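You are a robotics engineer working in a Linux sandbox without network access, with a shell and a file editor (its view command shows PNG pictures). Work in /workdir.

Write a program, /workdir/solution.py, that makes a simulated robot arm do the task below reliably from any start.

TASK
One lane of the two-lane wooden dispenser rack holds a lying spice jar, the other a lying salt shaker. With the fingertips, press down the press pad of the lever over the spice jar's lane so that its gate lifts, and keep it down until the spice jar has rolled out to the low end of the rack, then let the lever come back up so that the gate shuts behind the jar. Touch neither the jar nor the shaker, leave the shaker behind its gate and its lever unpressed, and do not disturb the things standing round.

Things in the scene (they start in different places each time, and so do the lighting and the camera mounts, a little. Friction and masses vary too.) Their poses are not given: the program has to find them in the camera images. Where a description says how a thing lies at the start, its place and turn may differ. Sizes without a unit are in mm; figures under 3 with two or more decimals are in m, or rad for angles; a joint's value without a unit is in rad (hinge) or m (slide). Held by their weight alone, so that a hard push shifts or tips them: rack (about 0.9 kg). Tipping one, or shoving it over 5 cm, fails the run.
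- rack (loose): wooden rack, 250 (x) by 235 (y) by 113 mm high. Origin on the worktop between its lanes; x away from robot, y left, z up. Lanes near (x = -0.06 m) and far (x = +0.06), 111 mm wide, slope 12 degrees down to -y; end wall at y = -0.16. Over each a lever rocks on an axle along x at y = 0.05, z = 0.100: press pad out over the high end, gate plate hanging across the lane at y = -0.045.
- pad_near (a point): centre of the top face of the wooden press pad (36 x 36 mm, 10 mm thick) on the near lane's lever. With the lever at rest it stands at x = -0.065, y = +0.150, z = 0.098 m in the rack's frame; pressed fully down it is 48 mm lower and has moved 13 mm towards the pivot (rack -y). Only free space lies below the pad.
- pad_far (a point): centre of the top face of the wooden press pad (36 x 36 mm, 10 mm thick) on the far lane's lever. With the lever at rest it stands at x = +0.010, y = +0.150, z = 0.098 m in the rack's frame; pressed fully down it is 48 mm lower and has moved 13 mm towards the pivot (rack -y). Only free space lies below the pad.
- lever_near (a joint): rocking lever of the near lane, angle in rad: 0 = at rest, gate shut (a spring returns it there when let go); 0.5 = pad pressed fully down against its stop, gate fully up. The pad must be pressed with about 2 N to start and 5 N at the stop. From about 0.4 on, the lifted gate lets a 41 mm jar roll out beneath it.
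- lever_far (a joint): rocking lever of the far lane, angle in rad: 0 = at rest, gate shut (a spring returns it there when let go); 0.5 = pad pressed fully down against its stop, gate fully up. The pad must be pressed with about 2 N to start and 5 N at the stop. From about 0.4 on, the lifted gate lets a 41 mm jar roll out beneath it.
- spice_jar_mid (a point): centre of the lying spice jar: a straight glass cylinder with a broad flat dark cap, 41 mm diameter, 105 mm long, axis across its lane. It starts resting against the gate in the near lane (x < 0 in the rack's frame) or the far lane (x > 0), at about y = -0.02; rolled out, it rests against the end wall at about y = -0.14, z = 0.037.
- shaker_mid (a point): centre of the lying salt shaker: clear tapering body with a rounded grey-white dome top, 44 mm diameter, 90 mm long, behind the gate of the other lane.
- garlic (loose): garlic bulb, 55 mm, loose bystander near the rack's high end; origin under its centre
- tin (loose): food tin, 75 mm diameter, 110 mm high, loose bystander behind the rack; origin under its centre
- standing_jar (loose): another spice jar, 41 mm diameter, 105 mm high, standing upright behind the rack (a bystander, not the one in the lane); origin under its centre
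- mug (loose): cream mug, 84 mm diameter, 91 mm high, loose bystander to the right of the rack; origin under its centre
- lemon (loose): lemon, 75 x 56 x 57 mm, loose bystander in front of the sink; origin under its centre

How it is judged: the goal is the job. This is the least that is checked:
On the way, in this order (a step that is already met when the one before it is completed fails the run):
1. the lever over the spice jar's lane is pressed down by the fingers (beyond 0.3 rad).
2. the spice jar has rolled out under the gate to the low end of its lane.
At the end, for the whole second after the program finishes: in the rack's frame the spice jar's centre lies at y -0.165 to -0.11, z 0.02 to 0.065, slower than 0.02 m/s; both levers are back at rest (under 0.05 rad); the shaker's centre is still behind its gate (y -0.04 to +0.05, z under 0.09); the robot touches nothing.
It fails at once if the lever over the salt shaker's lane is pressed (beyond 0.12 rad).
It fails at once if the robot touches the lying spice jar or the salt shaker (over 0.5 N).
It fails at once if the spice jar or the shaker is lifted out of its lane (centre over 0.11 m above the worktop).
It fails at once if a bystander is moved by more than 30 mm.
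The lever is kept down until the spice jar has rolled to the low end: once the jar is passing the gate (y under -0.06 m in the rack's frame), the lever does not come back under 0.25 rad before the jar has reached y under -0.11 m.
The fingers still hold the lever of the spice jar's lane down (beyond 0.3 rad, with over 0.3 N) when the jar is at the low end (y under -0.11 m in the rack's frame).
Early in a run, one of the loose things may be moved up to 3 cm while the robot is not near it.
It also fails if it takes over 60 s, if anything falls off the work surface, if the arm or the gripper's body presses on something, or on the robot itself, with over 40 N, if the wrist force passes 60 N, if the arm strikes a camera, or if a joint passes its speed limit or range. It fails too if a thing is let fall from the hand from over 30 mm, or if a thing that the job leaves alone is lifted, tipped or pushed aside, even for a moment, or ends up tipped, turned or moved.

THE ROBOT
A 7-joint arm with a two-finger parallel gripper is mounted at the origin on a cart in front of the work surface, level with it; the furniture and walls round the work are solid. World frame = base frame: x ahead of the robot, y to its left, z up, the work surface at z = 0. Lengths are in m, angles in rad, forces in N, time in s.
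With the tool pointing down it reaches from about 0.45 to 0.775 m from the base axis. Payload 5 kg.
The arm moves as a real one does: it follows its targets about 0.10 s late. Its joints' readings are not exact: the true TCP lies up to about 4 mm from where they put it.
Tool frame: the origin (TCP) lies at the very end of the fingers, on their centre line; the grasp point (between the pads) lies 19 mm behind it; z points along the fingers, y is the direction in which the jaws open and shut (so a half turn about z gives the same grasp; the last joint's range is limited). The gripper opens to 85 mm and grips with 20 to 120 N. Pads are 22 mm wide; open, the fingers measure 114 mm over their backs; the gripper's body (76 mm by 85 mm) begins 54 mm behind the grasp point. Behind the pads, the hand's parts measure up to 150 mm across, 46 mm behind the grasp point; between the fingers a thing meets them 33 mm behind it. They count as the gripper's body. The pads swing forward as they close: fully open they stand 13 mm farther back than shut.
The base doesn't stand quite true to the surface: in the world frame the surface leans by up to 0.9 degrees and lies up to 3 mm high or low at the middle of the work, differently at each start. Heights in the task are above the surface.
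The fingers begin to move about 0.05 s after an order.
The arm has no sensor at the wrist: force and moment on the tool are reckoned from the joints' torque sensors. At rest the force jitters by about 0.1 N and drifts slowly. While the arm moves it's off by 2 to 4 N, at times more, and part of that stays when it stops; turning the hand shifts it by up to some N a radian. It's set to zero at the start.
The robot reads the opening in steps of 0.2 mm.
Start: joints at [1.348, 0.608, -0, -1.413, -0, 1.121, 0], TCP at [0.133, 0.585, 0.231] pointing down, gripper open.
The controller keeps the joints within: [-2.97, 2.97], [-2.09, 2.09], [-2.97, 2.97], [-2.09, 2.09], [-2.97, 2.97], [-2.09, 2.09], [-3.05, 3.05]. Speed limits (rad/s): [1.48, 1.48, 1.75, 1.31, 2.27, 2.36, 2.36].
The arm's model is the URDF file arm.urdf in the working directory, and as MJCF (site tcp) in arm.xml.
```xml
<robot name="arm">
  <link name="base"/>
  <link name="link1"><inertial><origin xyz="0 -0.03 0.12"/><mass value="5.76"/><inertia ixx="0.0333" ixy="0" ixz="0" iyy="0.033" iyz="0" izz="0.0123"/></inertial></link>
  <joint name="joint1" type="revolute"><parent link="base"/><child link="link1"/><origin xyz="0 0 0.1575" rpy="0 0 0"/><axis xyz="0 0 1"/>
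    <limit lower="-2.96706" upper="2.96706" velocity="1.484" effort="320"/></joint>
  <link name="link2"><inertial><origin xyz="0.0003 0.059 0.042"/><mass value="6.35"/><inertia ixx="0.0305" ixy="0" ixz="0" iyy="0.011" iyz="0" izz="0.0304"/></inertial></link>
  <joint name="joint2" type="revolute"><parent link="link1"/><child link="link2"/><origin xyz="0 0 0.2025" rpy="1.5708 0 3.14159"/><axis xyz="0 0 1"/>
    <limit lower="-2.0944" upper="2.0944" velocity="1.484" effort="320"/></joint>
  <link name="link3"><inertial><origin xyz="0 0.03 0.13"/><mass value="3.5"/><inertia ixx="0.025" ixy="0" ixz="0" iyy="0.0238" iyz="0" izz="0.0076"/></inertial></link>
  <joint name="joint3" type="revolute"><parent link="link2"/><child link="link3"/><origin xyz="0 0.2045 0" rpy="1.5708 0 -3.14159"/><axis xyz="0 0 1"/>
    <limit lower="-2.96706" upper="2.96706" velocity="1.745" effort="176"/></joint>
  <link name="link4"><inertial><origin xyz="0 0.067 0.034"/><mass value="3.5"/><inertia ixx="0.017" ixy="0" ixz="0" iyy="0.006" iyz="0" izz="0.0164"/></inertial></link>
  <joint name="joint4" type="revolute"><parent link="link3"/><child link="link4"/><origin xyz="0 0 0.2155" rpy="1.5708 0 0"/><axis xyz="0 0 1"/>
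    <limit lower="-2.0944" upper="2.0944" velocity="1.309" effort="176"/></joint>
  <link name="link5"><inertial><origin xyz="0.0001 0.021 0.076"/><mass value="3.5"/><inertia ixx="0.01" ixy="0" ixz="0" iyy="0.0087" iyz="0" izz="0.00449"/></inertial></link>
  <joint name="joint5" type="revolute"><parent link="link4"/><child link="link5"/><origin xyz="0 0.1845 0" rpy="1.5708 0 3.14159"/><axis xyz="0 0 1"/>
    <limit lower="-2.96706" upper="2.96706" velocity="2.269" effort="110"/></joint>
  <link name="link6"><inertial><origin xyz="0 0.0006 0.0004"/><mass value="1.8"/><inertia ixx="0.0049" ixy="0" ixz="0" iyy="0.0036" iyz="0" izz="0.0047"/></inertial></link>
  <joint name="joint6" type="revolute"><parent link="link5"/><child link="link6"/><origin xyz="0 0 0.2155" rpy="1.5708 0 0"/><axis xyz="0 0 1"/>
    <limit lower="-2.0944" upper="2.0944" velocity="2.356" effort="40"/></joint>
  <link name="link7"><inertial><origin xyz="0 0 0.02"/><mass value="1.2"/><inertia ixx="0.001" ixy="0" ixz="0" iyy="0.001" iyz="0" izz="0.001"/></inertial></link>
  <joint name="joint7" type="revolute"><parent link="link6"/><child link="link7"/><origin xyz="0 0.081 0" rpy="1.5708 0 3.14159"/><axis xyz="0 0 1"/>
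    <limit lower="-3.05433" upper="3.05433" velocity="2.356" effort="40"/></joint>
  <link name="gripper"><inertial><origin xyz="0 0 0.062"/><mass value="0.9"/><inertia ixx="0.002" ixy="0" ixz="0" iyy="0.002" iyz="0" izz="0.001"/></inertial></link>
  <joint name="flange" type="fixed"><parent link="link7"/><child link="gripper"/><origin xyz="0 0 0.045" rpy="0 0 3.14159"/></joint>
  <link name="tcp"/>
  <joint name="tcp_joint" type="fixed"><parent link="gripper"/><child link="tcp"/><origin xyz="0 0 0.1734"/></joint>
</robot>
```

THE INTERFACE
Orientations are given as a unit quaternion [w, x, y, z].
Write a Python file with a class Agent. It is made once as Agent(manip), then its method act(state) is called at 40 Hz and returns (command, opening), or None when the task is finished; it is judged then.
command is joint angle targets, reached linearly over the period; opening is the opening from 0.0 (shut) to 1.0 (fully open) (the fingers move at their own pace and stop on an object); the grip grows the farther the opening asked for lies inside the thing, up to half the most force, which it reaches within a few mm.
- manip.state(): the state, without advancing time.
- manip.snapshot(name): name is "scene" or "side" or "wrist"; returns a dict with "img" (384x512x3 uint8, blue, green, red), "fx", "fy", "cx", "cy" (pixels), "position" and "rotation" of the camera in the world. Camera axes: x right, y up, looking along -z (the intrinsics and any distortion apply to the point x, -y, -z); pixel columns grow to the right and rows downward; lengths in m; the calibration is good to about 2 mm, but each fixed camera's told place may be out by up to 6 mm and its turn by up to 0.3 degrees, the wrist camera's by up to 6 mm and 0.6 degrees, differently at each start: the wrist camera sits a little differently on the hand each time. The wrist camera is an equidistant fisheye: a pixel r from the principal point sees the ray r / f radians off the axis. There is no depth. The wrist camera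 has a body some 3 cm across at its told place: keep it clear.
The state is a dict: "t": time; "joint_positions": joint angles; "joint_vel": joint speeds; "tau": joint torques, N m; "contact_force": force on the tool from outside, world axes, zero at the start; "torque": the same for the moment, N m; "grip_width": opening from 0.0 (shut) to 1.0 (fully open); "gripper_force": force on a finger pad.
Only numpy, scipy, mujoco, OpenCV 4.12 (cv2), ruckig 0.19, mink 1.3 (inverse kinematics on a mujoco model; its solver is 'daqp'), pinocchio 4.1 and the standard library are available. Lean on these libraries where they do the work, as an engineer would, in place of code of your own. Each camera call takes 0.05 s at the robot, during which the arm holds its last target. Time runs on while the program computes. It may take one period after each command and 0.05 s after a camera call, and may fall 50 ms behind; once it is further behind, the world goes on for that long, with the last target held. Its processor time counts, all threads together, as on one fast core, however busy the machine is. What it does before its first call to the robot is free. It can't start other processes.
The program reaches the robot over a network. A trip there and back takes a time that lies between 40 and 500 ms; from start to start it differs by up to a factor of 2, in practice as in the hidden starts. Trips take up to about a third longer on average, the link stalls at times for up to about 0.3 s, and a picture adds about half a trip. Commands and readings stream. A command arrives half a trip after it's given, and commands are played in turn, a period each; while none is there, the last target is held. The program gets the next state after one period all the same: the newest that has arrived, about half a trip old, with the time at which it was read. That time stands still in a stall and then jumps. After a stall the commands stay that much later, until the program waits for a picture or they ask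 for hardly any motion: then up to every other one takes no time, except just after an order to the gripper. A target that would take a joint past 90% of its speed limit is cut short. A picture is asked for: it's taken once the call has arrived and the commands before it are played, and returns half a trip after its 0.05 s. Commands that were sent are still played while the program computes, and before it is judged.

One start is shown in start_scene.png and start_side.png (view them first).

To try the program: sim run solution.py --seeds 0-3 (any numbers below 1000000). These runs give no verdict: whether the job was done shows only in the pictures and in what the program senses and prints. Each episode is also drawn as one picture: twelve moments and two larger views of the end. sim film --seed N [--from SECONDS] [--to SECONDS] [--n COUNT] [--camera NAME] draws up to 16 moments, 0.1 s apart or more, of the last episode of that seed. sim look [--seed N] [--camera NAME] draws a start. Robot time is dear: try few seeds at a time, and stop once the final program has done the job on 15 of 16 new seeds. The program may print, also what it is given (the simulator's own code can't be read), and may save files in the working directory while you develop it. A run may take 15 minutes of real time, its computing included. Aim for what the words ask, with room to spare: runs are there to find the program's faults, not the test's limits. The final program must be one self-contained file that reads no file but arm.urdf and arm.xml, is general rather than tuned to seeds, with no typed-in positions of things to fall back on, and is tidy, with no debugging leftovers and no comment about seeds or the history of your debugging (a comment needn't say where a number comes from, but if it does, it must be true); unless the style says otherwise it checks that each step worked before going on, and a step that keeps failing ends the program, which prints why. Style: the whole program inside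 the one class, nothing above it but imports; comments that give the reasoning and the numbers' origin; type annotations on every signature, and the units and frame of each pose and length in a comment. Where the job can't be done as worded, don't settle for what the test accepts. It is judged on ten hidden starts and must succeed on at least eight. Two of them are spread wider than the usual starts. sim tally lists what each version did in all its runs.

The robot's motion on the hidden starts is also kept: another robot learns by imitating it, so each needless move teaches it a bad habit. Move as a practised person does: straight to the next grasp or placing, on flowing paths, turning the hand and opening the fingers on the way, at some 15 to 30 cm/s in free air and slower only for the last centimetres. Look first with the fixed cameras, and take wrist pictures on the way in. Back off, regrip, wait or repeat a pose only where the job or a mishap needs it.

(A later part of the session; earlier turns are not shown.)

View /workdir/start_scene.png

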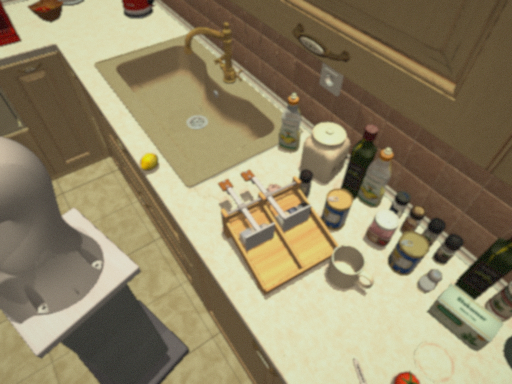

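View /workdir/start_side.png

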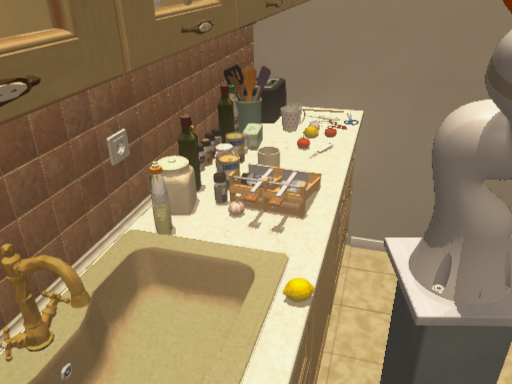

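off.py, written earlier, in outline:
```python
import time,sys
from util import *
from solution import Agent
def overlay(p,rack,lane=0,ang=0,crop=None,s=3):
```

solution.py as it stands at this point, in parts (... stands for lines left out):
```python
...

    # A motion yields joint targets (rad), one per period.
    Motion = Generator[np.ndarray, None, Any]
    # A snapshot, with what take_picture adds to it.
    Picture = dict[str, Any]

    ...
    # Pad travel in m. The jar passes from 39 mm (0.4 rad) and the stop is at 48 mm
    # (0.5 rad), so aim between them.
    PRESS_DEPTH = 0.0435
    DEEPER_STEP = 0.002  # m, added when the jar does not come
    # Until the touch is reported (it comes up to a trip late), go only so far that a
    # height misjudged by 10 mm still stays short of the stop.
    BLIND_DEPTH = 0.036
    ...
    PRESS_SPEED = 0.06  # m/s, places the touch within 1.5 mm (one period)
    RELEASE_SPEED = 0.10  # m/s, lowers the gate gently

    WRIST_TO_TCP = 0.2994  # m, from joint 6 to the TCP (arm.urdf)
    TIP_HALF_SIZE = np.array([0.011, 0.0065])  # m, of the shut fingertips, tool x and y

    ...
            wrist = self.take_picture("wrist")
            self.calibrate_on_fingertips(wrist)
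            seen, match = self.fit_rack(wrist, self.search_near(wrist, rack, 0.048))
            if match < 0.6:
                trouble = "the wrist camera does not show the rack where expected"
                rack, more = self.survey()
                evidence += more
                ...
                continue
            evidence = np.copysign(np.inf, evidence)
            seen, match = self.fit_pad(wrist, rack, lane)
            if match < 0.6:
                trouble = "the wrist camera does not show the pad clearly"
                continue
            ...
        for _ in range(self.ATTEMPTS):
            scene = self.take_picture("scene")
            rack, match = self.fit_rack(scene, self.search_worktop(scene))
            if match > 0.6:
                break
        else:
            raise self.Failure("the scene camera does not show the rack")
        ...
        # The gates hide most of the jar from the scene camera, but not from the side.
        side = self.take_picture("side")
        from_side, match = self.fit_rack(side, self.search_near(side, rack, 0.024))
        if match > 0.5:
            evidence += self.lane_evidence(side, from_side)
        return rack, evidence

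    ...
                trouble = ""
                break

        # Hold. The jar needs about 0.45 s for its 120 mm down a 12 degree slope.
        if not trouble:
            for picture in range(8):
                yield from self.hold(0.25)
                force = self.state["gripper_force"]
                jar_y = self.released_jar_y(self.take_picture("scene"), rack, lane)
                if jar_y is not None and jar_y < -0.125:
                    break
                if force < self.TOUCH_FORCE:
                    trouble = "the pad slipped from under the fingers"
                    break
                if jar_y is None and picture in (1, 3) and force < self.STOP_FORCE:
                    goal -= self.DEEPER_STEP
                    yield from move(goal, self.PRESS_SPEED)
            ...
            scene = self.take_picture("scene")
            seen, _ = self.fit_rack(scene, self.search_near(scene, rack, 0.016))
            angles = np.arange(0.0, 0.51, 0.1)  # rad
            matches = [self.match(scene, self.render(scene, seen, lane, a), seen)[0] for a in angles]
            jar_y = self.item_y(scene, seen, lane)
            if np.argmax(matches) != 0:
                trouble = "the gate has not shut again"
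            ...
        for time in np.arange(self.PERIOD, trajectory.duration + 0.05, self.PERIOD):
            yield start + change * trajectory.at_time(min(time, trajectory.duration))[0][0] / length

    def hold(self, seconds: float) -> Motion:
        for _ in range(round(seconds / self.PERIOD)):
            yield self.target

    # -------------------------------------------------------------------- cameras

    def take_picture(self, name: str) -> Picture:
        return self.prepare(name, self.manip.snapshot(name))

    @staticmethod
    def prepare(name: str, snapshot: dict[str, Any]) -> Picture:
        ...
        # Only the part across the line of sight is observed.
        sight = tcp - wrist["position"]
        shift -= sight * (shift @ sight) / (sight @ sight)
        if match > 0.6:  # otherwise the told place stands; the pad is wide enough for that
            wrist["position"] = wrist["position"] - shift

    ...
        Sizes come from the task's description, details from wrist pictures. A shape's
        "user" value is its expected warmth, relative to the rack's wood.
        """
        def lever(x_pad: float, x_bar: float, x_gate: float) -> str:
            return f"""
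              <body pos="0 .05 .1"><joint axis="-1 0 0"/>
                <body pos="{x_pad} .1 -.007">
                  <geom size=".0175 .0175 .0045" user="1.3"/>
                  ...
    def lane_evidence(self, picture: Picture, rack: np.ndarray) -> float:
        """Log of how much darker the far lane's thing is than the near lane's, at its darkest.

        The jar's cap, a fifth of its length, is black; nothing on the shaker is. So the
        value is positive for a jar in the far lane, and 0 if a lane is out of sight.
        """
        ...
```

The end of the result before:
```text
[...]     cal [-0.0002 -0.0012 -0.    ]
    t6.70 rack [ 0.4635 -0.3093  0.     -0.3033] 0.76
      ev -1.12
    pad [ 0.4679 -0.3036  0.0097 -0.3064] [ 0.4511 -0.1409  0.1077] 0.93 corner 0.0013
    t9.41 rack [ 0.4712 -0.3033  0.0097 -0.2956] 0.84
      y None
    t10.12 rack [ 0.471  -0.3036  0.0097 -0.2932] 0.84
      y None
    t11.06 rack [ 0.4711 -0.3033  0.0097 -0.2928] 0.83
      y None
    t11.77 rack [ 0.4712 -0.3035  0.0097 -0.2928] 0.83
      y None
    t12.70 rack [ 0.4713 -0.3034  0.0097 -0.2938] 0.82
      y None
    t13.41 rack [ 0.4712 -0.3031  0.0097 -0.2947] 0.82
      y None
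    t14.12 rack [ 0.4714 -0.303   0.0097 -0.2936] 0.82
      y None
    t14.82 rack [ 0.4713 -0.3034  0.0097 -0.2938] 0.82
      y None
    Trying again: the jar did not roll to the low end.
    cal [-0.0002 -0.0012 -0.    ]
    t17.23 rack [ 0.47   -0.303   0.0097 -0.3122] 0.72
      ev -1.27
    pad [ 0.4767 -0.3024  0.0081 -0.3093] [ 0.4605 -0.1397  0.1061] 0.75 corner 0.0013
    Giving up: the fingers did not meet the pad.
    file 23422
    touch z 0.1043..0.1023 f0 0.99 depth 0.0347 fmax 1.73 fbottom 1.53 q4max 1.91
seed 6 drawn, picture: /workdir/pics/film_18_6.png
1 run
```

```bash
cd /workdir; python - <<'E'
from off import *
d=load('r23422');W=[]
for n,c,st in d['pics']:
    if n!='wrist': continue
    p=A.prepare(n,c)
    class M: pass
    A.manip=M();A.manip.state=lambda:st;A.calibrate_on_fingertips(p)
    r,m=A.fit_rack(p,A.search_near(p,np.array([.47,-.303,0,-.3]),.048));r,m=A.fit_pad(p,r,0);print(r,m)
    W.append(overlay(p,r,s=2))
W.append(cv2.resize(cv2.applyColorMap(np.clip(p['warmth']*160+40,0,255).astype('u1'),cv2.COLORMAP_JET),None,fx=2,fy=2))
cv2.imwrite('/tmp/z2.png',np.vstack([np.hstack(W[:2]),np.hstack(W[2:])]))
for st,q in d['log'][-130::3]: print('%.3f'%st['t'],A.tcp_pose(q)[0],A.tcp_pose(st['joint_positions'])[0],st['contact_force'].round(1),round(st['gripper_force'],2))
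E
sim film --seed 6 --from 17 --to 20 --n 12 --camera wrist
```

View /tmp/z2.png

```text
[ 0.4663 -0.3041  0.0073 -0.3165] 0.0
[ 0.4686 -0.3034  0.0101 -0.3028] 0.9301775693893433
[ 0.4754 -0.3029  0.0062 -0.3144] 0.7649783492088318
15.875 [ 0.4511 -0.1409  0.1539] [ 0.4512 -0.141   0.1231] [ 1.5 -5.6 -0.9] 0.0
15.950 [ 0.4511 -0.1409  0.154 ] [ 0.4512 -0.141   0.1306] [ 0.7 -6.4 -1.5] 0.0
16.025 [ 0.4511 -0.1404  0.1543] [ 0.4512 -0.141   0.1381] [ 0.9 -6.4 -0.8] 0.0
16.100 [ 0.4507 -0.1379  0.1558] [ 0.4512 -0.141   0.1452] [ 0.5 -5.3  0. ] 0.0
16.175 [ 0.45   -0.1327  0.159 ] [ 0.4513 -0.141   0.1505] [ 0.8 -6.1  0.9] 0.0
16.250 [ 0.4489 -0.1259  0.1631] [ 0.4513 -0.141   0.153 ] [ 0.9 -6.1  0.1] 0.0
16.325 [ 0.4476 -0.1189  0.1673] [ 0.4512 -0.1409  0.1538] [ 0.9 -6.3 -0.4] 0.0
16.400 [ 0.4464 -0.1132  0.1708] [ 0.4511 -0.1404  0.1543] [ 1.3 -7.1 -1. ] 0.0
16.475 [ 0.4457 -0.11    0.1727] [ 0.4507 -0.1382  0.1556] [ 1.8 -7.8 -0.5] 0.0
16.550 [ 0.4455 -0.1091  0.1732] [ 0.4501 -0.1338  0.1584] [ 1.5 -6.8 -1.1] 0.0
16.625 [ 0.4455 -0.1091  0.1733] [ 0.4491 -0.1276  0.1621] [ 3.  -7.8 -1.3] 0.0
17.283 [ 0.4457 -0.1095  0.1729] [ 0.4455 -0.1091  0.1733] [ 1.5 -7.  -0.7] 0.0
17.350 [ 0.4472 -0.1126  0.17  ] [ 0.4455 -0.1091  0.1733] [ 1.5 -6.9 -0.8] 0.0
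17.433 [ 0.4503 -0.1189  0.1638] [ 0.4455 -0.1091  0.1733] [ 1.5 -6.9 -0.7] 0.0
17.508 [ 0.4541 -0.1268  0.1544] [ 0.4455 -0.1091  0.1733] [ 1.5 -6.9 -0.8] 0.0
17.583 [ 0.4575 -0.1337  0.1433] [ 0.4455 -0.1091  0.1733] [ 1.4 -6.8 -0.8] 0.0
17.658 [ 0.4595 -0.1378  0.1328] [ 0.4458 -0.1096  0.1728] [ 1.  -5.4  0.1] 0.0
17.733 [ 0.4603 -0.1394  0.125 ] [ 0.4472 -0.1122  0.1704] [-0.3 -4.5  1.8] 0.0
17.808 [ 0.4605 -0.1397  0.1199] [ 0.4499 -0.1175  0.165 ] [ 0.4 -4.1  1.8] 0.0
17.883 [ 0.4605 -0.1397  0.1154] [ 0.4534 -0.1247  0.1566] [ 1.4 -4.8  2.8] 0.0
17.958 [ 0.4605 -0.1397  0.1109] [ 0.4566 -0.1316  0.1462] [ 0.9 -5.7  0.5] 0.0
18.033 [ 0.4605 -0.1397  0.1064] [ 0.4588 -0.1363  0.1359] [ 1.  -6.9  0.6] 0.0
18.108 [ 0.4604 -0.1399  0.1019] [ 0.4598 -0.1387  0.1276] [ 0.9 -5.7  0. ] 0.0
18.183 [ 0.4603 -0.1402  0.0974] [ 0.4602 -0.1395  0.1216] [ 1.5 -4.9  2.9] 0.0
18.258 [ 0.4601 -0.1407  0.0929] [ 0.4604 -0.1397  0.1168] [ 0.8 -5.7  2.6] 0.0
18.333 [ 0.4599 -0.1414  0.0884] [ 0.4604 -0.1397  0.1122] [ 0.6 -6.4  2.6] 0.0
18.408 [ 0.4596 -0.1424  0.0839] [ 0.4605 -0.1397  0.1077] [ 1.6 -4.9  2.5] 0.0
18.483 [ 0.4593 -0.1433  0.0804] [ 0.4604 -0.1398  0.1032] [ 1.4 -6.4  1.9] 0.0
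18.558 [ 0.4592 -0.1435  0.0794] [ 0.4603 -0.1401  0.0986] [ 1.6 -6.   2.2] 0.0
18.633 [ 0.4592 -0.1435  0.0794] [ 0.4602 -0.1406  0.0942] [ 0.1 -5.2  1.5] 0.0
18.708 [ 0.4592 -0.1435  0.0795] [ 0.46   -0.1413  0.0897] [ 2.2 -5.9  1.5] 0.0
18.783 [ 0.4594 -0.143   0.0813] [ 0.4597 -0.1421  0.0852] [ 1.7 -6.1  1.7] 0.0
18.858 [ 0.4598 -0.1419  0.0863] [ 0.4594 -0.143   0.0816] [ 0.6 -6.5  0.1] 0.0
18.933 [ 0.4602 -0.1406  0.0935] [ 0.4592 -0.1434  0.0799] [ 1.1 -5.7  1.1] 0.0
19.008 [ 0.4604 -0.1399  0.101 ] [ 0.4592 -0.1435  0.0795] [ 1.  -5.6  1.5] 0.0
19.083 [ 0.4605 -0.1397  0.1085] [ 0.4592 -0.1434  0.0796] [ 1.3 -5.5  1.2] 0.0
19.158 [ 0.4605 -0.1397  0.116 ] [ 0.4593 -0.143   0.0812] [ 2.1 -5.2 -0.4] 0.0
19.233 [ 0.4605 -0.1397  0.1235] [ 0.4596 -0.1421  0.0854] [ 1.8 -5.6 -1.3] 0.0
19.308 [ 0.4605 -0.1397  0.131 ] [ 0.46   -0.141   0.0918] [ 2.2 -5.  -0.6] 0.0
19.383 [ 0.4605 -0.1397  0.1385] [ 0.4603 -0.1402  0.099 ] [ 1.5 -5.9 -1.2] 0.0
19.458 [ 0.4605 -0.1397  0.1457] [ 0.4604 -0.1398  0.1065] [ 1.1 -6.6 -1.3] 0.0
19.533 [ 0.4605 -0.1397  0.1506] [ 0.4605 -0.1398  0.114 ] [ 1.3 -5.5 -1.3] 0.0
19.608 [ 0.4605 -0.1397  0.1523] [ 0.4605 -0.1398  0.1215] [ 1.9 -6.7 -1.2] 0.0
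19.683 [ 0.4605 -0.1397  0.1524] [ 0.4605 -0.1397  0.129 ] [ 1.7 -5.7 -0.5] 0.0
picture: /workdir/pics/part_2_6.png
```

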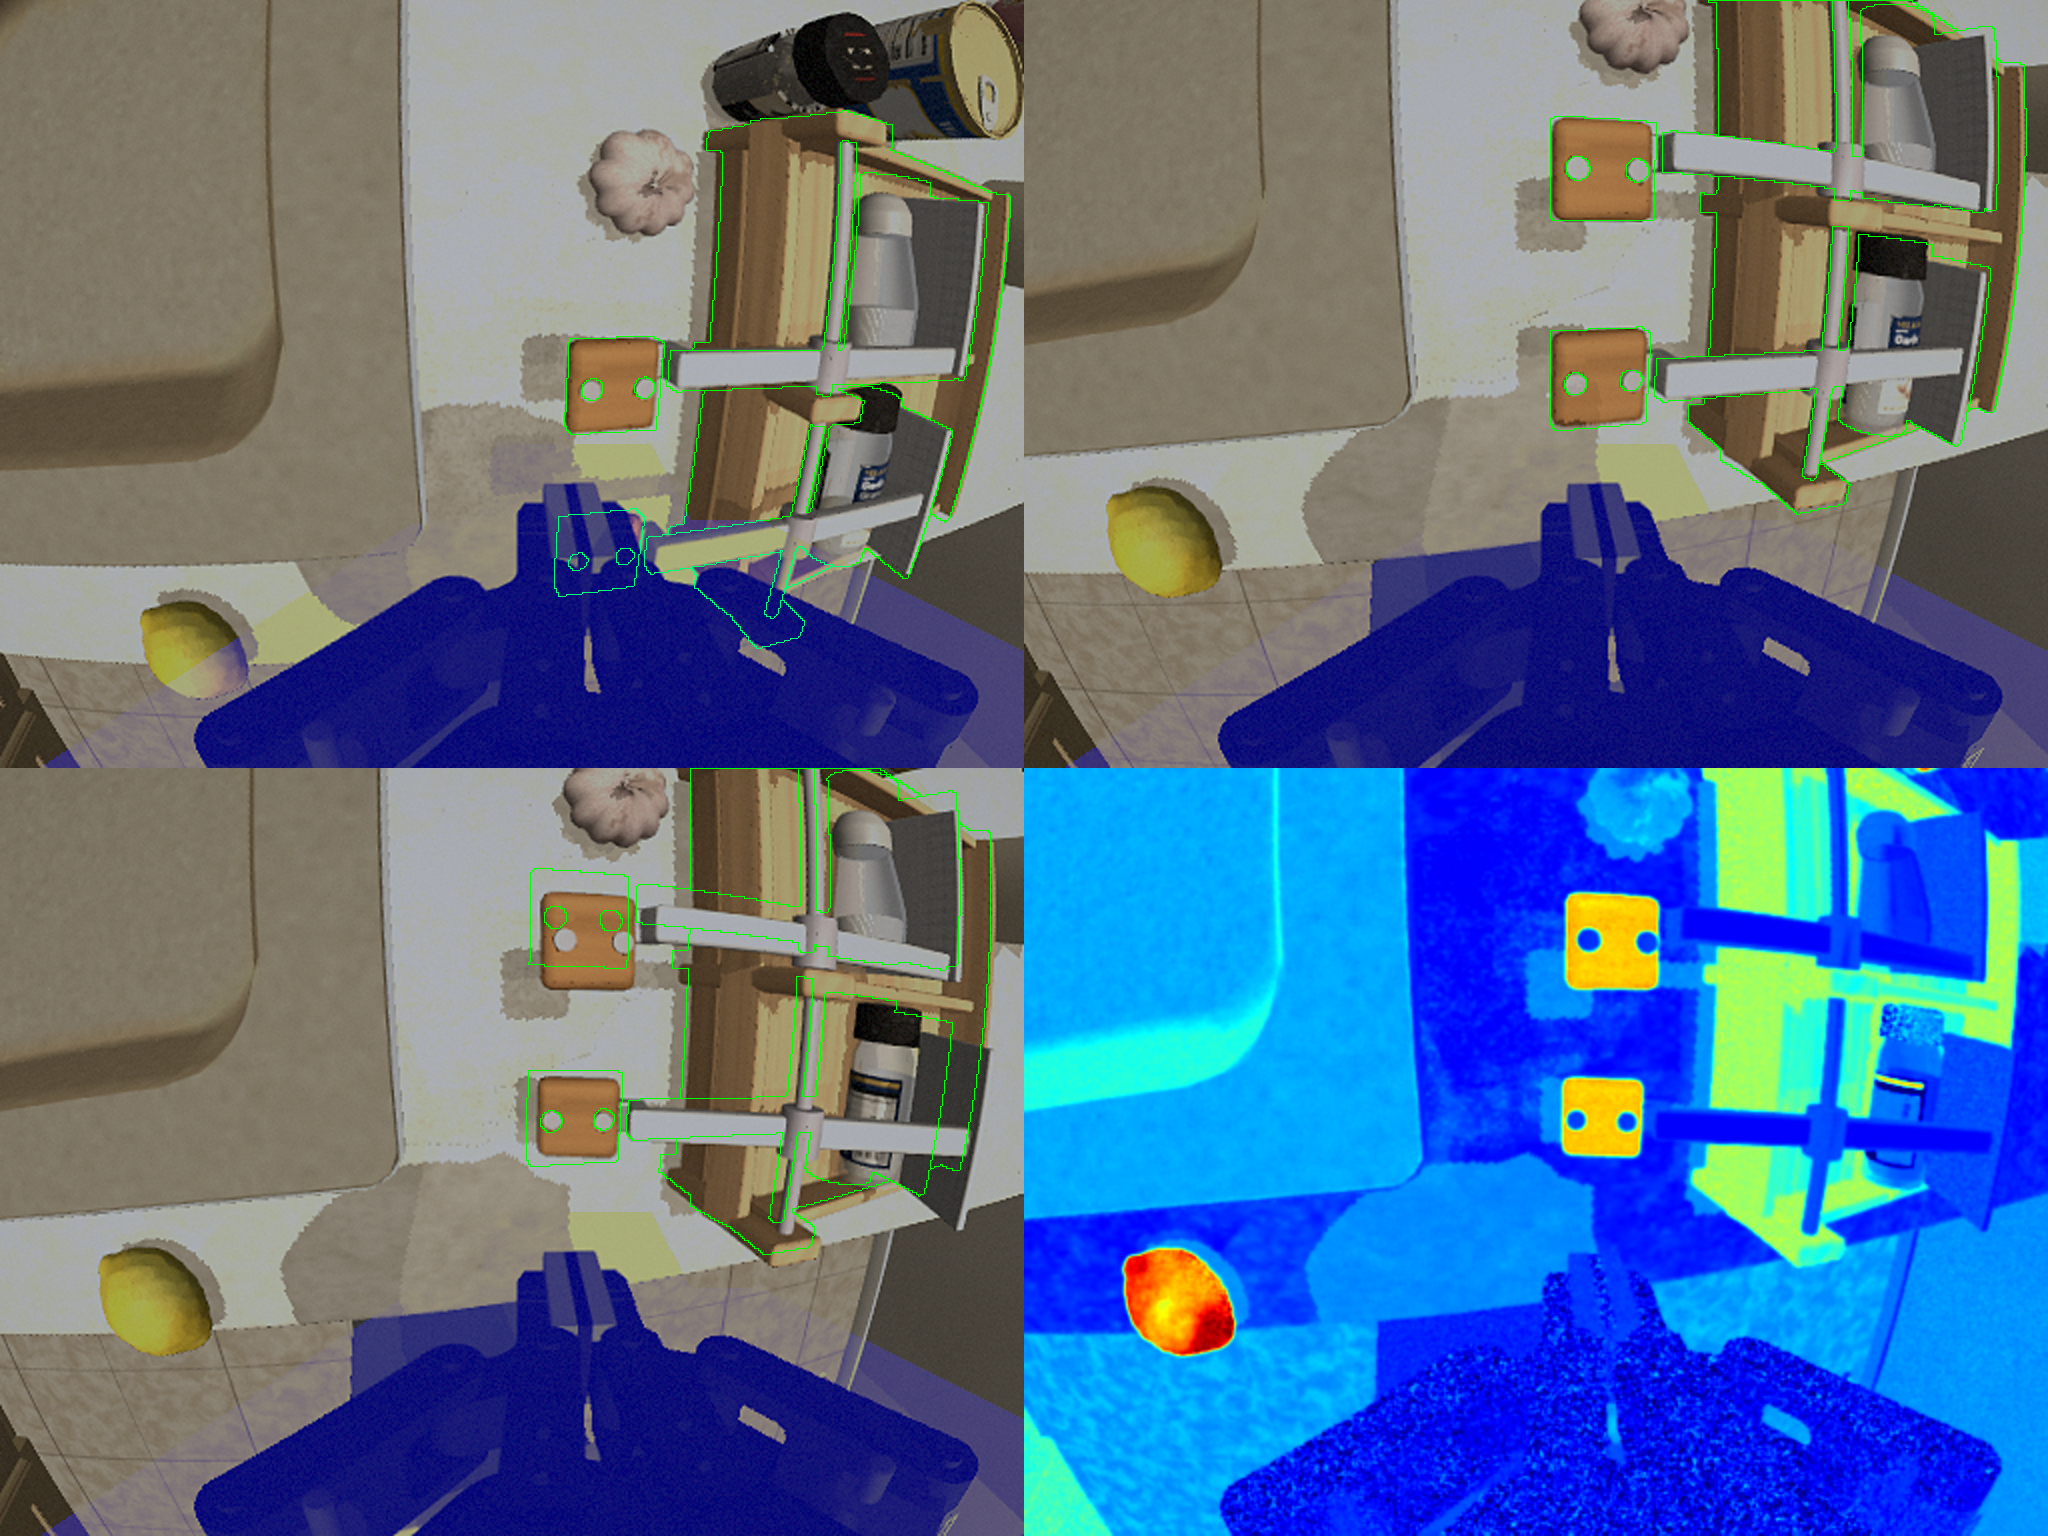

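```bash
cd /workdir; python - <<'E'
s=open('solution.py').read()
def rep(a,b):
    global s
    assert s.count(a)==1,a
    s=s.replace(a,b)
rep('''    DEEPER_STEP = 0.002  # m, added when the jar does not come
''','''    DEEPER_STEP = 0.0015  # m; so far past the stop is about 15 N, too little to tip the rack
''')
rep('''        # Hold. The jar needs about 0.45 s for its 120 mm down a 12 degree slope.
        if not trouble:
            for picture in range(8):
                yield from self.hold(0.25)
                force = self.state["gripper_force"]
                jar_y = self.released_jar_y(self.take_picture("scene"), rack, lane)
''','''        # Hold. The jar needs about 0.45 s for its 120 mm down a 12 degree slope, part of
        # which has passed by now. Letting go on a jar that is still under the gate would
        # wedge it there, so if it does not come, press on until the stop is felt.
        if not trouble:
            for picture in range(10):
                yield from self.hold(0.25)
                jar_y = self.released_jar_y(self.take_picture("scene"), rack, lane)
                force = self.manip.state()["gripper_force"]
''')
rep("picture in (1, 3) and","picture > 0 and")
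rep('''            if match < 0.6:
                trouble = "the wrist camera does not show the rack''','''            if match < self.RACK_MATCH:
                trouble = "the wrist camera does not show the rack''')
rep('''            if match < 0.6:
                trouble = "the wrist camera does not show the pad''','''            if match < self.PAD_MATCH:
                trouble = "the wrist camera does not show the pad''')
rep('''            if match > 0.6:
                break''','''            if match > self.RACK_MATCH:
                break''')
rep('''        if match > 0.5:
            evidence''','''        if match > self.RACK_MATCH:
            evidence''')
rep('''    WRIST_TO_TCP =''','''    # Least correlation of model and picture. True fits give over 0.7 and 0.85.
    RACK_MATCH = 0.55
    PAD_MATCH = 0.7

    WRIST_TO_TCP =''')
rep('''    def hold(self, seconds: float) -> Motion:
''','''    def hold(self, seconds: float) -> Motion:
        """Keep the arm where it is."""
''')
rep('''    def take_picture(self, name: str) -> Picture:
''','''    def take_picture(self, name: str) -> Picture:
        """A prepared picture from the named camera; the arm stands still meanwhile."""
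''')
rep('''        def lever(x_pad: float, x_bar: float, x_gate: float) -> str:
''','''        def lever(x_pad: float, x_bar: float, x_gate: float) -> str:
            # A body for each part, as mj_multiRay clips shapes far from their body's centre.
''')
rep("# A body for each part, as mj_multiRay clips shapes far from their body's centre.","# A body for each part: in one long body, mj_multiRay misses part of the pad.")
rep('''            matches = [self.match(scene, self.render(scene, seen, lane, a), seen)[0] for a in angles]
''','''            views = [self.render(scene, seen, lane, angle) for angle in angles]
            matches = [self.match(scene, view, seen)[0] for view in views]
''')
rep("The jar's cap, a fifth of its length, is black;","The jar's broad cap is black;")
rep('''    # A snapshot, with''','''    # A snapshot, with''') 
rep("what take_picture adds","what prepare() adds")
open('solution.py','w').write(s)
E
python mkdbg.py
cat dbg.py - > t2.py <<'E'
    PRESS_DEPTH=0.032; BLIND_DEPTH=0.028
E
sim run t2.py --seeds 6 | grep -v ' rack '; cat solution.py
```

```text
seed 6: ran (13.99 s, 0.4 s of it while the program computed)
  peaks (forces smoothed over 0.04 s; joint_speed as a share of its limit): {'wrist_N': 4.97, 'joint_speed': 0.34}
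  printed:
      ev -0.39
      ev -1.01
    cal [ 0.0003 -0.0005  0.0002]
      ev -1.21
    pad [ 0.4675 -0.3049  0.0079 -0.3064] [ 0.4508 -0.1423  0.1059] 0.89 corner 0.0013
      y None
      y None
      y None
      y -0.09
      y -0.14250000000000002
      y -0.14
      y None
    Done: the jar has rolled out of the near lane.
    file 23422
    touch z 0.1041..0.1026 f0 1.03 depth 0.0349 fmax 1.94 fbottom 1.94 q4max 1.90
seed 6 drawn, picture: /workdir/pics/film_19_6.png
1 run
from collections.abc import Generator
from typing import Any

import cv2
import mink
import mujoco
import numpy as np
import ruckig
from scipy.optimize import minimize
from scipy.spatial.transform import Rotation


class Agent:
    """Lets the spice jar out of the dispenser rack by pressing its lane's lever.

    The fixed cameras give the rack's pose and the jar's lane. The hand swings over
    with the fingers shutting, takes one wrist picture on the way in, and presses the
    pad along its arc. The depth is counted from where the fingers feel the pad, since
    too little keeps the jar in and too much would tip the rack over its high end.
    The lever is held until the scene camera shows the jar at the end wall.

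    Units are m, rad, s and N. Frames: world = robot base; rack and tool as in the task.
    A "rack pose" is (x, y, z, yaw) of the rack's frame in the world. Lanes are numbered
    0 (near) and 1 (far).
    """

    class Failure(Exception):
        """A step that could not be made to work; the text says why."""

    # A motion yields joint targets (rad), one per period.
    Motion = Generator[np.ndarray, None, Any]
    # A snapshot, with what prepare() adds to it.
    Picture = dict[str, Any]

    PERIOD = 0.025  # s, act() is called at 40 Hz
    ATTEMPTS = 3

    # The rack, from the task's description (m, rack frame).
    LANE_NAMES = ("near", "far")
    LANE_X = (-0.06, 0.06)
    PADS = np.array([[-0.065, 0.150, 0.098], [0.010, 0.150, 0.098]])
    LEVER_ARM = 0.100  # m, from the axle to the pad's centre
    JAR_OUT = np.array([0.0, -0.14, 0.037])  # the jar's centre at the end wall
    SLOPE = np.radians(12.0)

    # Pad travel in m. The jar passes from 39 mm (0.4 rad) and the stop is at 48 mm
    # (0.5 rad), so aim between them.
    PRESS_DEPTH = 0.0435
    DEEPER_STEP = 0.0015  # m; so far past the stop is about 15 N, too little to tip the rack
    # Until the touch is reported (it comes up to a trip late), go only so far that a
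    # height misjudged by 10 mm still stays short of the stop.
    BLIND_DEPTH = 0.036
    # Finger pad readings in N. The reading is about half the force on the lever: 1 N
    # when it starts to move, 2.5 N at most before the stop, and 0 in free air.
    TOUCH_FORCE = 0.3
    STOP_FORCE = 3.5

    # The wrist picture is taken from here (m, TCP from the pad, tool axes): on the way
    # in, well above the rack, and with the pad in view past the fingers even if the
    # rack has been shifted by 3 cm.
    LOOK_OFFSET = np.array([-0.015, -0.015, -0.070])
    SLOW_HEIGHT = 0.012  # m above the pad; from here on the descent is slow and plumb
    LEAVE_HEIGHT = 0.045  # m above the pad, where the hand ends
    SWING_SPEED = 0.30  # m/s of the TCP, in free air
    APPROACH_SPEED = 0.15  # m/s
    PRESS_SPEED = 0.06  # m/s, places the touch within 1.5 mm (one period)
    RELEASE_SPEED = 0.10  # m/s, lowers the gate gently

    # Least correlation of model and picture. True fits give over 0.7 and 0.85.
    RACK_MATCH = 0.55
    PAD_MATCH = 0.7

    WRIST_TO_TCP = 0.2994  # m, from joint 6 to the TCP (arm.urdf)
    TIP_HALF_SIZE = np.array([0.011, 0.0065])  # m, of the shut fingertips, tool x and y

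    # ------------------------------------------------------------------ interface

    def __init__(self, manip: Any) -> None:
        self.manip = manip
        arm = mujoco.MjModel.from_xml_path("arm.xml")
        self.arm = mink.Configuration(arm)
        self.tcp_task = mink.FrameTask("tcp", "site", position_cost=1.0, orientation_cost=0.3)
        # The spare degree of freedom is spent on keeping joint 3 at zero: elbow up.
        self.elbow_task = mink.PostureTask(arm, cost=np.array([0, 0, 0.1, 0, 0, 0, 0]))
        self.elbow_task.set_target(np.zeros(7))
        self.joint_limits = [mink.ConfigurationLimit(arm, min_distance_from_limits=0.03)]
        self.rack_model = self.build_rack_model()
        self.rack_data = mujoco.MjData(self.rack_model)
        self.state: dict[str, Any] = {}
        self.target = np.zeros(7)  # rad, the last joint target given
        self.script = self.run()

    def act(self, state: dict[str, Any]) -> tuple[np.ndarray, float] | None:
        self.state = state
        try:
            self.target = next(self.script)
        except StopIteration:
            return None
        except self.Failure as failure:
            print(f"Giving up: {failure}.")
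            return None
        return self.target, 0.0  # the shut fingers are the pressing tool throughout

    # -------------------------------------------------------------------- the job

    def run(self) -> Motion:
        """Look, go to the pad, press, and check the outcome; try again on a mishap."""
        self.target = np.array(self.state["joint_positions"])
        rack, evidence = self.survey()
        trouble = ""
        for _ in range(self.ATTEMPTS):
            if trouble:
                print(f"Trying again: {trouble}.")
            lane = int(evidence > 0)
            yield from self.swing_to_look_pose(rack, lane)

            # The rack may have been shifted meanwhile, so find it afresh from close by.
            wrist = self.take_picture("wrist")
            self.calibrate_on_fingertips(wrist)
            seen, match = self.fit_rack(wrist, self.search_near(wrist, rack, 0.048))
            if match < self.RACK_MATCH:
                trouble = "the wrist camera does not show the rack where expected"
                rack, more = self.survey()
                evidence += more
                continue
            rack = seen
            evidence += self.lane_evidence(wrist, rack)
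            # The wrong lever must never be pressed, so the pictures together have to be
            # clear. After that the choice stands, as a press may move the jar from view.
            if int(evidence > 0) != lane or abs(evidence) < np.log(1.6):
                trouble = "the pictures leave the jar's lane in doubt"
                continue
            evidence = np.copysign(np.inf, evidence)
            seen, match = self.fit_pad(wrist, rack, lane)
            if match < self.PAD_MATCH:
                trouble = "the wrist camera does not show the pad clearly"
                continue
            rack = seen

            trouble = yield from self.work_lever(rack, lane)
            if not trouble:
                self.check_outcome(rack, lane)
                print(f"Done: the jar has rolled out of the {self.LANE_NAMES[lane]} lane.")
                return
        raise self.Failure(trouble)

    def survey(self) -> tuple[np.ndarray, float]:
        """The rack pose and the lane evidence, from the two fixed cameras."""
        for _ in range(self.ATTEMPTS):
            scene = self.take_picture("scene")
            rack, match = self.fit_rack(scene, self.search_worktop(scene))
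            if match > self.RACK_MATCH:
                break
        else:
            raise self.Failure("the scene camera does not show the rack")
        evidence = self.lane_evidence(scene, rack)
        # The gates hide most of the jar from the scene camera, but not from the side.
        side = self.take_picture("side")
        from_side, match = self.fit_rack(side, self.search_near(side, rack, 0.024))
        if match > self.RACK_MATCH:
            evidence += self.lane_evidence(side, from_side)
        return rack, evidence

    def work_lever(self, rack: np.ndarray, lane: int) -> Motion:
        """Press the lane's pad, hold it until the jar is out, and let it up.

        Returns what went wrong, or "". The stroke is one path, whose parameter is the
        TCP's height (m) above the place where the camera expects the first touch.
        """
        hand = self.hand_rotation(rack, lane)
        # The leaning fingertips touch with their lowest corner, a little below the TCP.
        corner = np.abs(hand.as_matrix()[2, :2]) @ self.TIP_HALF_SIZE
        contact = self.to_world(rack, self.PADS[lane] + [0.0, 0.0, corner])  # world
        to_pivot = Rotation.from_euler("z", rack[3]).apply([0.0, -1.0, 0.0])  # world
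        start, start_hand = self.tcp_pose(self.target)
        top = start[2] - contact[2]
        aside = (start - contact) * [1.0, 1.0, 0.0]  # m, world
        turn = (start_hand * hand.inv()).as_rotvec()  # rad, world

        def joints_at(height: float, curving_in: bool = False) -> np.ndarray:
            # On the way in, a parabola takes up the offset and ends plumb over the pad.
            left = max(height - self.SLOW_HEIGHT, 0.0) / (top - self.SLOW_HEIGHT)
            left = left**2 if curving_in else 0.0
            # Below the touch the tips follow the pad's arc, so they do not drag the rack.
            inward = self.LEVER_ARM - np.sqrt(self.LEVER_ARM**2 - min(height, 0.0) ** 2)
            position = contact + left * aside + inward * to_pivot + [0.0, 0.0, height]
            return self.solve_ik(position, Rotation.from_rotvec(left * turn) * hand, self.target)

        stroke = ruckig.InputParameter(1)
        stroke.current_position = [top]
        stroke.max_acceleration, stroke.max_jerk = [0.6], [6.0]  # m/s^2, m/s^3: soft
        planner, step = ruckig.Ruckig(1, self.PERIOD), ruckig.OutputParameter(1)

        def advance(goal: float, speed: float, end_velocity: float = 0.0) -> bool:
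            # One period along the stroke; False once the goal height is reached.
            stroke.target_position, stroke.target_velocity = [goal], [end_velocity]
            stroke.max_velocity = [speed]
            result = planner.update(stroke, step)
            step.pass_to_input(stroke)
            return result == ruckig.Result.Working

        def move(goal: float, speed: float) -> Agent.Motion:
            moving = True
            while moving:
                moving = advance(goal, speed)
                yield joints_at(stroke.current_position[0])

        moving = True
        while moving:
            moving = advance(self.SLOW_HEIGHT, self.APPROACH_SPEED, -self.PRESS_SPEED)
            yield joints_at(stroke.current_position[0], curving_in=True)

        # Press. Each force comes with the height at which it was read, so the link's
        # delay does not spoil the touch height, and the hand need not stop for it.
        trouble = "the arm did not follow the press"
        goal, last_free, touch = -self.BLIND_DEPTH, top, None
        for _ in range(round(5.0 / self.PERIOD)):
            height = self.tcp_pose(self.state["joint_positions"])[0][2] - contact[2]
            force = self.state["gripper_force"]
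            if touch is None and force < self.TOUCH_FORCE:
                last_free = height
                if height < -0.015:
                    trouble = "the fingers did not meet the pad"
                    break
            elif touch is None:
                # The touch lies between two readings. A stall may leave these far
                # apart; then the camera's estimate (zero) decides within the gap.
                slack = min(last_free - height, 0.0015) / 2
                touch = float(np.clip(0.0, height + slack, last_free - slack))
                if touch > 0.015:
                    trouble = "the fingers met something above the pad"
                    break
                goal = touch - self.PRESS_DEPTH
            elif force > self.STOP_FORCE and height < touch - self.BLIND_DEPTH:
                goal = max(goal, height + 0.002)  # on the stop: ease off it
            moving = advance(goal, self.PRESS_SPEED)
            yield joints_at(stroke.current_position[0])
            if touch is not None and not moving and abs(height - goal) < 0.001:
                trouble = ""
                break

        # Hold. The jar needs about 0.45 s for its 120 mm down a 12 degree slope, part of
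        # which has passed by now. Letting go on a jar that is still under the gate would
        # wedge it there, so if it does not come, press on until the stop is felt.
        if not trouble:
            for picture in range(10):
                yield from self.hold(0.25)
                jar_y = self.released_jar_y(self.take_picture("scene"), rack, lane)
                force = self.manip.state()["gripper_force"]
                if jar_y is not None and jar_y < -0.125:
                    break
                if force < self.TOUCH_FORCE:
                    trouble = "the pad slipped from under the fingers"
                    break
                if jar_y is None and picture > 0 and force < self.STOP_FORCE:
                    goal -= self.DEEPER_STEP
                    yield from move(goal, self.PRESS_SPEED)
            else:
                trouble = "the jar did not roll to the low end"

        yield from move(self.LEAVE_HEIGHT, self.RELEASE_SPEED)
        return trouble

    def check_outcome(self, rack: np.ndarray, lane: int) -> None:
        """Make sure that the gate is shut again, with only the jar beyond the gates."""
        for _ in range(self.ATTEMPTS):
            scene = self.take_picture("scene")
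            seen, _ = self.fit_rack(scene, self.search_near(scene, rack, 0.016))
            angles = np.arange(0.0, 0.51, 0.1)  # rad
            views = [self.render(scene, seen, lane, angle) for angle in angles]
            matches = [self.match(scene, view, seen)[0] for view in views]
            jar_y = self.item_y(scene, seen, lane)
            if np.argmax(matches) != 0:
                trouble = "the gate has not shut again"
            elif jar_y is None or jar_y > -0.11:
                trouble = "the jar is not at the low end"
            elif self.item_y(scene, seen, 1 - lane) is not None:
                trouble = "the shaker is no longer behind its gate"
            else:
                return
        raise self.Failure(trouble)

    # --------------------------------------------------------------------- motion

    def tcp_pose(self, joints: np.ndarray) -> tuple[np.ndarray, Rotation]:
        """The TCP's position (m) and rotation in the world, for joint angles in rad."""
        self.arm.update(np.asarray(joints))
        pose = self.arm.get_transform_frame_to_world("tcp", "site")
        return pose.translation().copy(), Rotation.from_matrix(pose.rotation().as_matrix())

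    def solve_ik(self, position: np.ndarray, hand: Rotation, guess: np.ndarray) -> np.ndarray:
        """Joint angles (rad) near the guess for a TCP position (m) and rotation, world."""
< truncated lines 313-375 >
    @staticmethod
    def prepare(name: str, snapshot: dict[str, Any]) -> Picture:
        """Add the camera's axes and the two images that everything is found in.

        "warmth" is log(red / blue): high on wood, low on metal, glass and the worktop,
        and nearly the same in shadow as in light. "brightness" is log(red), in which
        wood is bright and the jar's cap and blue label are dark. Adding 8 grey levels
        calms the noise in the dark.
        """
        image = cv2.GaussianBlur(snapshot["img"].astype(np.float32), (0, 0), 0.7) + 8.0
        blue, _, red = cv2.split(image)
        free = np.ones(red.shape, np.float32)
        if name == "wrist":
            # The shut hand's outline in pixels, with a margin for the camera's mounting.
            hand = [(20, 384), (205, 262), (238, 262), (248, 222), (325, 222),
                    (345, 260), (380, 260), (511, 325), (511, 384)]
            cv2.fillPoly(free, [np.array(hand, np.int32)], 0.0)
        axes = Rotation.from_quat(snapshot["rotation"], scalar_first=True).as_matrix()
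        return {**snapshot,
                "position": np.array(snapshot["position"], float),  # m, world
                "axes": axes * [1.0, -1.0, -1.0],  # columns: right, down, ahead; world
                "fisheye": name == "wrist",
                "warmth": np.log(red / blue),
                "brightness": np.log(red),
                "free": free}

    @staticmethod
    def sample(picture: Picture, points: np.ndarray, *images: str) -> list[np.ndarray]:
        """The named images' values at rows x columns x 3 points (m, world); 0 outside."""
        local = (points - picture["position"]).astype(np.float32) @ picture["axes"].astype(np.float32)
        right, down, ahead = np.moveaxis(local, -1, 0)
        if picture["fisheye"]:
            off_axis = np.hypot(right, down) + 1e-9
            scale = np.arctan2(off_axis, ahead) / off_axis
        else:
            scale = 1.0 / np.maximum(ahead, 1e-3)
        columns = (picture["cx"] + picture["fx"] * right * scale).astype(np.float32)
        rows = (picture["cy"] + picture["fy"] * down * scale).astype(np.float32)
        return [cv2.remap(picture[image], columns, rows, cv2.INTER_LINEAR) for image in images]

    def calibrate_on_fingertips(self, wrist: Picture) -> None:
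        """Shift the wrist camera's told place so that the fingertips appear where they are.

        The picture is straightened onto the fingers' flank that faces the camera, and
        searched for their pattern: two grey pads, black between and behind them.
        """
        tcp, hand = self.tcp_pose(self.manip.state()["joint_positions"])
        cell = 0.0004  # m
        y, z = np.meshgrid(np.arange(-60, 61) * cell, np.arange(-125, 51) * cell)  # m, tool
        flank = np.stack([np.full_like(y, self.TIP_HALF_SIZE[0]), y, z], axis=-1)
        seen, = self.sample(wrist, tcp + flank @ hand.as_matrix().T, "brightness")
        # Cap the brightness, so that a bright background cannot outweigh the pattern.
        seen = np.minimum(seen, np.median(seen[(np.abs(y) < 0.003) & (z < -0.025)]) + 1.5)
        # The pattern's sizes (m, tool frame) are as measured in straightened pictures.
        black = (((np.abs(y) < 0.0015) & (z < -0.012))
                 | ((np.abs(y) > 0.0065) & (np.abs(y) < 0.012) & (z < -0.021)))
        slack_y, slack_z = 25, 50  # cells; 8 mm of error, seen at a slant along z
        pattern = (~black)[slack_z:-slack_z, slack_y:-slack_y].astype(np.float32)
        _, match, _, (column, row) = cv2.minMaxLoc(cv2.matchTemplate(seen, pattern, cv2.TM_CCOEFF_NORMED))
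        shift = hand.apply([0.0, (column - slack_y) * cell, (row - slack_z) * cell])  # m, world
        # Only the part across the line of sight is observed.
        sight = tcp - wrist["position"]
        shift -= sight * (shift @ sight) / (sight @ sight)
        if match > 0.6:  # otherwise the told place stands; the pad is wide enough for that
            wrist["position"] = wrist["position"] - shift

    # ----------------------------------------------------------- finding the rack

    @staticmethod
    def build_rack_model() -> mujoco.MjModel:
        """The rack as simple shapes (m, rack frame), to be compared with the pictures.

        Sizes come from the task's description, details from wrist pictures. A shape's
        "user" value is its expected warmth, relative to the rack's wood.
        """
        def lever(x_pad: float, x_bar: float, x_gate: float) -> str:
            # A body for each part: in one long body, mj_multiRay misses part of the pad.
            return f"""
              <body pos="0 .05 .1"><joint axis="-1 0 0"/>
                <body pos="{x_pad} .1 -.007">
                  <geom size=".0175 .0175 .0045" user="1.3"/>
                  <geom pos="0 -.0105 .0045" type="cylinder" size=".004 .001" user="0"/>
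                  <geom pos="0 .0105 .0045" type="cylinder" size=".004 .001" user="0"/>
                </body>
                <body pos="{x_bar} -.008 0"><geom size=".007 .087 .004" user="0"/></body>
                <body pos="{x_gate} -.095 -.019"><geom size=".046 .002 .029" user="0"/></body>
              </body>"""

        return mujoco.MjModel.from_xml_string(f"""
          <mujoco><size nuser_geom="1"/><default><geom type="box" user="1"/></default>
            <worldbody>
              <geom name="item0" type="cylinder" size=".02" fromto="-.11 -.022 .063 -.01 -.022 .063" user="0"/>
              <geom name="item1" type="cylinder" size=".02" fromto=".01 -.022 .063 .11 -.022 .063" user="0"/>
              <frame pos="0 -.05 .035" euler="12 0 0">
                <geom pos="0 0 -.004" size=".125 .122 .004"/>
                <geom pos="-.12 0 .008" size=".005 .122 .014"/>
                <geom pos="0 0 .008" size=".004 .122 .012"/>
                <geom pos=".12 0 .008" size=".005 .122 .014"/>
                <geom pos="0 -.119 .014" size=".125 .004 .022"/>
              </frame>
              <geom pos="0 .052 .018" size=".125 .004 .014"/>
              <geom pos="-.12 .05 .0565" size=".005 .014 .0565"/>
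              <geom pos="0 .05 .0565" size=".005 .014 .0565"/>
              <geom pos=".12 .05 .0565" size=".005 .014 .0565"/>
              <geom type="cylinder" size=".0035" fromto="-.12 .05 .1 .12 .05 .1" user="0"/>
              {lever(-0.065, -0.065, -0.062)}
              {lever(0.010, 0.017, 0.058)}
            </worldbody>
          </mujoco>""")

    @staticmethod
    def to_world(racks: np.ndarray, points: np.ndarray) -> np.ndarray:
        """Points (m) from the rack's frame to the world; poses and points broadcast."""
        x, y, z, yaw = np.moveaxis(racks, -1, 0)
        px, py, pz = np.moveaxis(points, -1, 0)
        cos, sin = np.cos(yaw), np.sin(yaw)
        return np.stack([x + cos * px - sin * py, y + sin * px + cos * py, z + pz], axis=-1)

    @staticmethod
    def grid(*axes: np.ndarray | list[float]) -> np.ndarray:
        """Every combination of the axes' values, one per row."""
        return np.stack(np.meshgrid(*axes, indexing="ij"), axis=-1).reshape(-1, len(axes))

    def render(self, picture: Picture, rack: np.ndarray, lane: int = 0, angle: float = 0.0,
               spacing: float = 0.006, aims: np.ndarray | None = None) -> dict[str, np.ndarray]:
        """What the camera should see of the rack, with the lane's lever at an angle (rad).

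        Rays go through the aims (m, rack frame), by default a grid with the given
        spacing (m) over the rack and a rim of worktop. Returns the points they hit (m,
        rack frame), the shapes there and their warmth; a ray that misses ends at its aim.
        """
        if aims is None:
            aims = self.grid(np.arange(-0.17, 0.17, spacing), np.arange(-0.21, 0.21, spacing), [0.06])
        self.rack_data.qpos[:] = np.eye(2)[lane] * angle
        mujoco.mj_kinematics(self.rack_model, self.rack_data)
        eye = Rotation.from_euler("z", -rack[3]).apply(picture["position"] - rack[:3])
        reach = np.linalg.norm(aims - eye, axis=1, keepdims=True)
        rays = (aims - eye) / reach
        shapes, distances = np.empty(len(rays), np.int32), np.empty(len(rays))
        mujoco.mj_multiRay(self.rack_model, self.rack_data, eye, rays.ravel(), None, True, -1,
                           shapes, distances, None, len(rays), 10.0)
        hit = shapes >= 0
        reach[hit, 0] = distances[hit]
        return {"points": eye + rays * reach, "shapes": shapes,
                "warmth": np.where(hit, self.rack_model.geom_user[shapes, 0], 0.1)}

    def match(self, picture: Picture, view: dict[str, np.ndarray], racks: np.ndarray) -> np.ndarray:
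        """For each rack pose, the correlation (1 at best) of expected and seen warmth."""
        racks = np.atleast_2d(racks).astype(np.float32)
        points = self.to_world(racks[:, None], view["points"].astype(np.float32))
        seen, weight = self.sample(picture, points, "warmth", "free")
        count = weight.sum(axis=1, keepdims=True) + 1e-6
        expected = view["warmth"].astype(np.float32)[None]
        a, b = (v - (weight * v).sum(axis=1, keepdims=True) / count for v in (seen, expected))
        spread = np.sqrt((weight * a * a).sum(axis=1) * (weight * b * b).sum(axis=1)) + 1e-6
        # A pose with most of its points out of sight could only match by chance.
        return (weight * a * b).sum(axis=1) / spread * (count[:, 0] > 0.25 * weight.shape[1])

    def search_worktop(self, picture: Picture) -> np.ndarray:
        """The best rack pose on a coarse grid over the worktop within the arm's reach."""
        racks = self.grid(np.arange(0.35, 0.76, 0.025), np.arange(-0.65, 0.31, 0.025), [0.0],
                          np.radians(np.arange(-60, 61, 15)))
        view = self.render(picture, racks.mean(axis=0), spacing=0.025)
        best = racks[np.argmax(self.match(picture, view, racks))]
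        return self.search_near(picture, best, 0.024)

    def search_near(self, picture: Picture, rack: np.ndarray, reach: float) -> np.ndarray:
        """The best rack pose on a grid within `reach` (m) and 0.14 rad of the given one."""
        shifts = np.arange(-reach, reach + 0.001, 0.008)
        racks = rack + self.grid(shifts, shifts, [0.0], np.linspace(-0.14, 0.14, 5))
        return racks[np.argmax(self.match(picture, self.render(picture, rack, spacing=0.011), racks))]

    def refine(self, picture: Picture, view: dict[str, np.ndarray], rack: np.ndarray,
               steps: np.ndarray) -> tuple[np.ndarray, float]:
        """The best rack pose along the steps (rows of pose changes), and its match."""
        count = len(steps)
        best = minimize(lambda p: -float(self.match(picture, view, rack + p @ steps)[0]),
                        np.zeros(count), method="Nelder-Mead",
                        options={"initial_simplex": np.eye(count + 1, count, -1),
                                 "xatol": 0.08, "fatol": 1e-3, "maxfev": 100})
        return rack + best.x @ steps, -best.fun

    def fit_rack(self, picture: Picture, guess: np.ndarray, lane: int = 0,
                 angle: float = 0.0) -> tuple[np.ndarray, float]:
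        """The rack pose in x, y and yaw, and its match; the lever's angle is in rad."""
        steps = np.diag([0.004, 0.004, 0.0, 0.03])[[0, 1, 3]]
        return self.refine(picture, self.render(picture, guess, lane, angle), guess, steps)

    def fit_pad(self, wrist: Picture, rack: np.ndarray, lane: int) -> tuple[np.ndarray, float]:
        """The rack pose adjusted to put the lane's pad in its exact place, and the match.

        The worktop's height is uncertain by some mm, which in this slanted view would
        shift the pad sideways. So the height is first taken from the rack's apparent
        size, by sliding the rack along the line of sight. Then the pad alone is fitted.
        """
        sight = self.to_world(rack, self.PADS[lane]) - wrist["position"]
        steps = np.diag([0.002, 0.002, 0.0, 0.01])
        steps[2, :3] = 0.02 * sight
        rack, _ = self.refine(wrist, self.render(wrist, rack, spacing=0.004), rack, steps)
        near = np.arange(-0.03, 0.0301, 0.001)  # m round the pad's centre
        aims = self.PADS[lane] + self.grid(near, near, [-0.004])
        return self.refine(wrist, self.render(wrist, rack, aims=aims), rack, steps[:2])

    # ------------------------------------------------------------ finding the jar

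    def lane_evidence(self, picture: Picture, rack: np.ndarray) -> float:
        """Log of how much darker the far lane's thing is than the near lane's, at its darkest.

        The jar's broad cap is black; nothing on the shaker is. So the
        value is positive for a jar in the far lane, and 0 if a lane is out of sight.
        """
        aims = self.grid(np.arange(-0.12, 0.12, 0.002), np.arange(-0.06, 0.02, 0.002), [0.063])
        view = self.render(picture, rack, aims=aims)
        brightness, free = self.sample(picture, self.to_world(rack, view["points"])[None],
                                       "brightness", "free")
        darkest = []
        for lane in (0, 1):
            on_item = view["shapes"] == self.rack_model.geom(f"item{lane}").id
            in_sight = on_item & (free[0] > 0.99)
            if in_sight.sum() < max(0.7 * on_item.sum(), 20):
                return 0.0
            darkest.append(np.percentile(brightness[0, in_sight], 3))
        return float(darkest[0] - darkest[1])

    def released_jar_y(self, scene: Picture, rack: np.ndarray, lane: int) -> float | None:
        """item_y for a picture taken with the lane's lever held down."""
        angle = float(np.arcsin(self.PRESS_DEPTH / self.LEVER_ARM))
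        seen, _ = self.fit_rack(scene, self.search_near(scene, rack, 0.016), lane, angle)
        return self.item_y(scene, seen, lane)

    def item_y(self, scene: Picture, rack: np.ndarray, lane: int) -> float | None:
        """The y (m, rack frame) of a thing lying in the lane below its gate, if there is one.

        A jar-sized patch is slid along the lane at the height of the jar's axis. Where
        a thing lies, the patch is much less warm than on the lane's bare wood.
        """
        downhill = np.array([0.0, 1.0, np.tan(self.SLOPE)])
        centres = self.JAR_OUT + np.arange(-0.01, 0.051, 0.0025)[:, None] * downhill  # m, rack
        patch = self.grid(np.linspace(-0.04, 0.04, 17), np.linspace(-0.016, 0.016, 7), [0.0])
        patch[:, 0] += self.LANE_X[lane]
        warmth, = self.sample(scene, self.to_world(rack, centres[:, None] + patch), "warmth")
        view = self.render(scene, rack, spacing=0.011)
        whole, = self.sample(scene, self.to_world(rack, view["points"])[None], "warmth")
        wood, grey = (np.median(whole[0, view["warmth"] == value]) for value in (1.0, 0.0))
        woodenness = (warmth.mean(axis=1) - grey) / (wood - grey)
        return float(centres[np.argmin(woodenness), 1]) if woodenness.min() < 0.5 else None
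```

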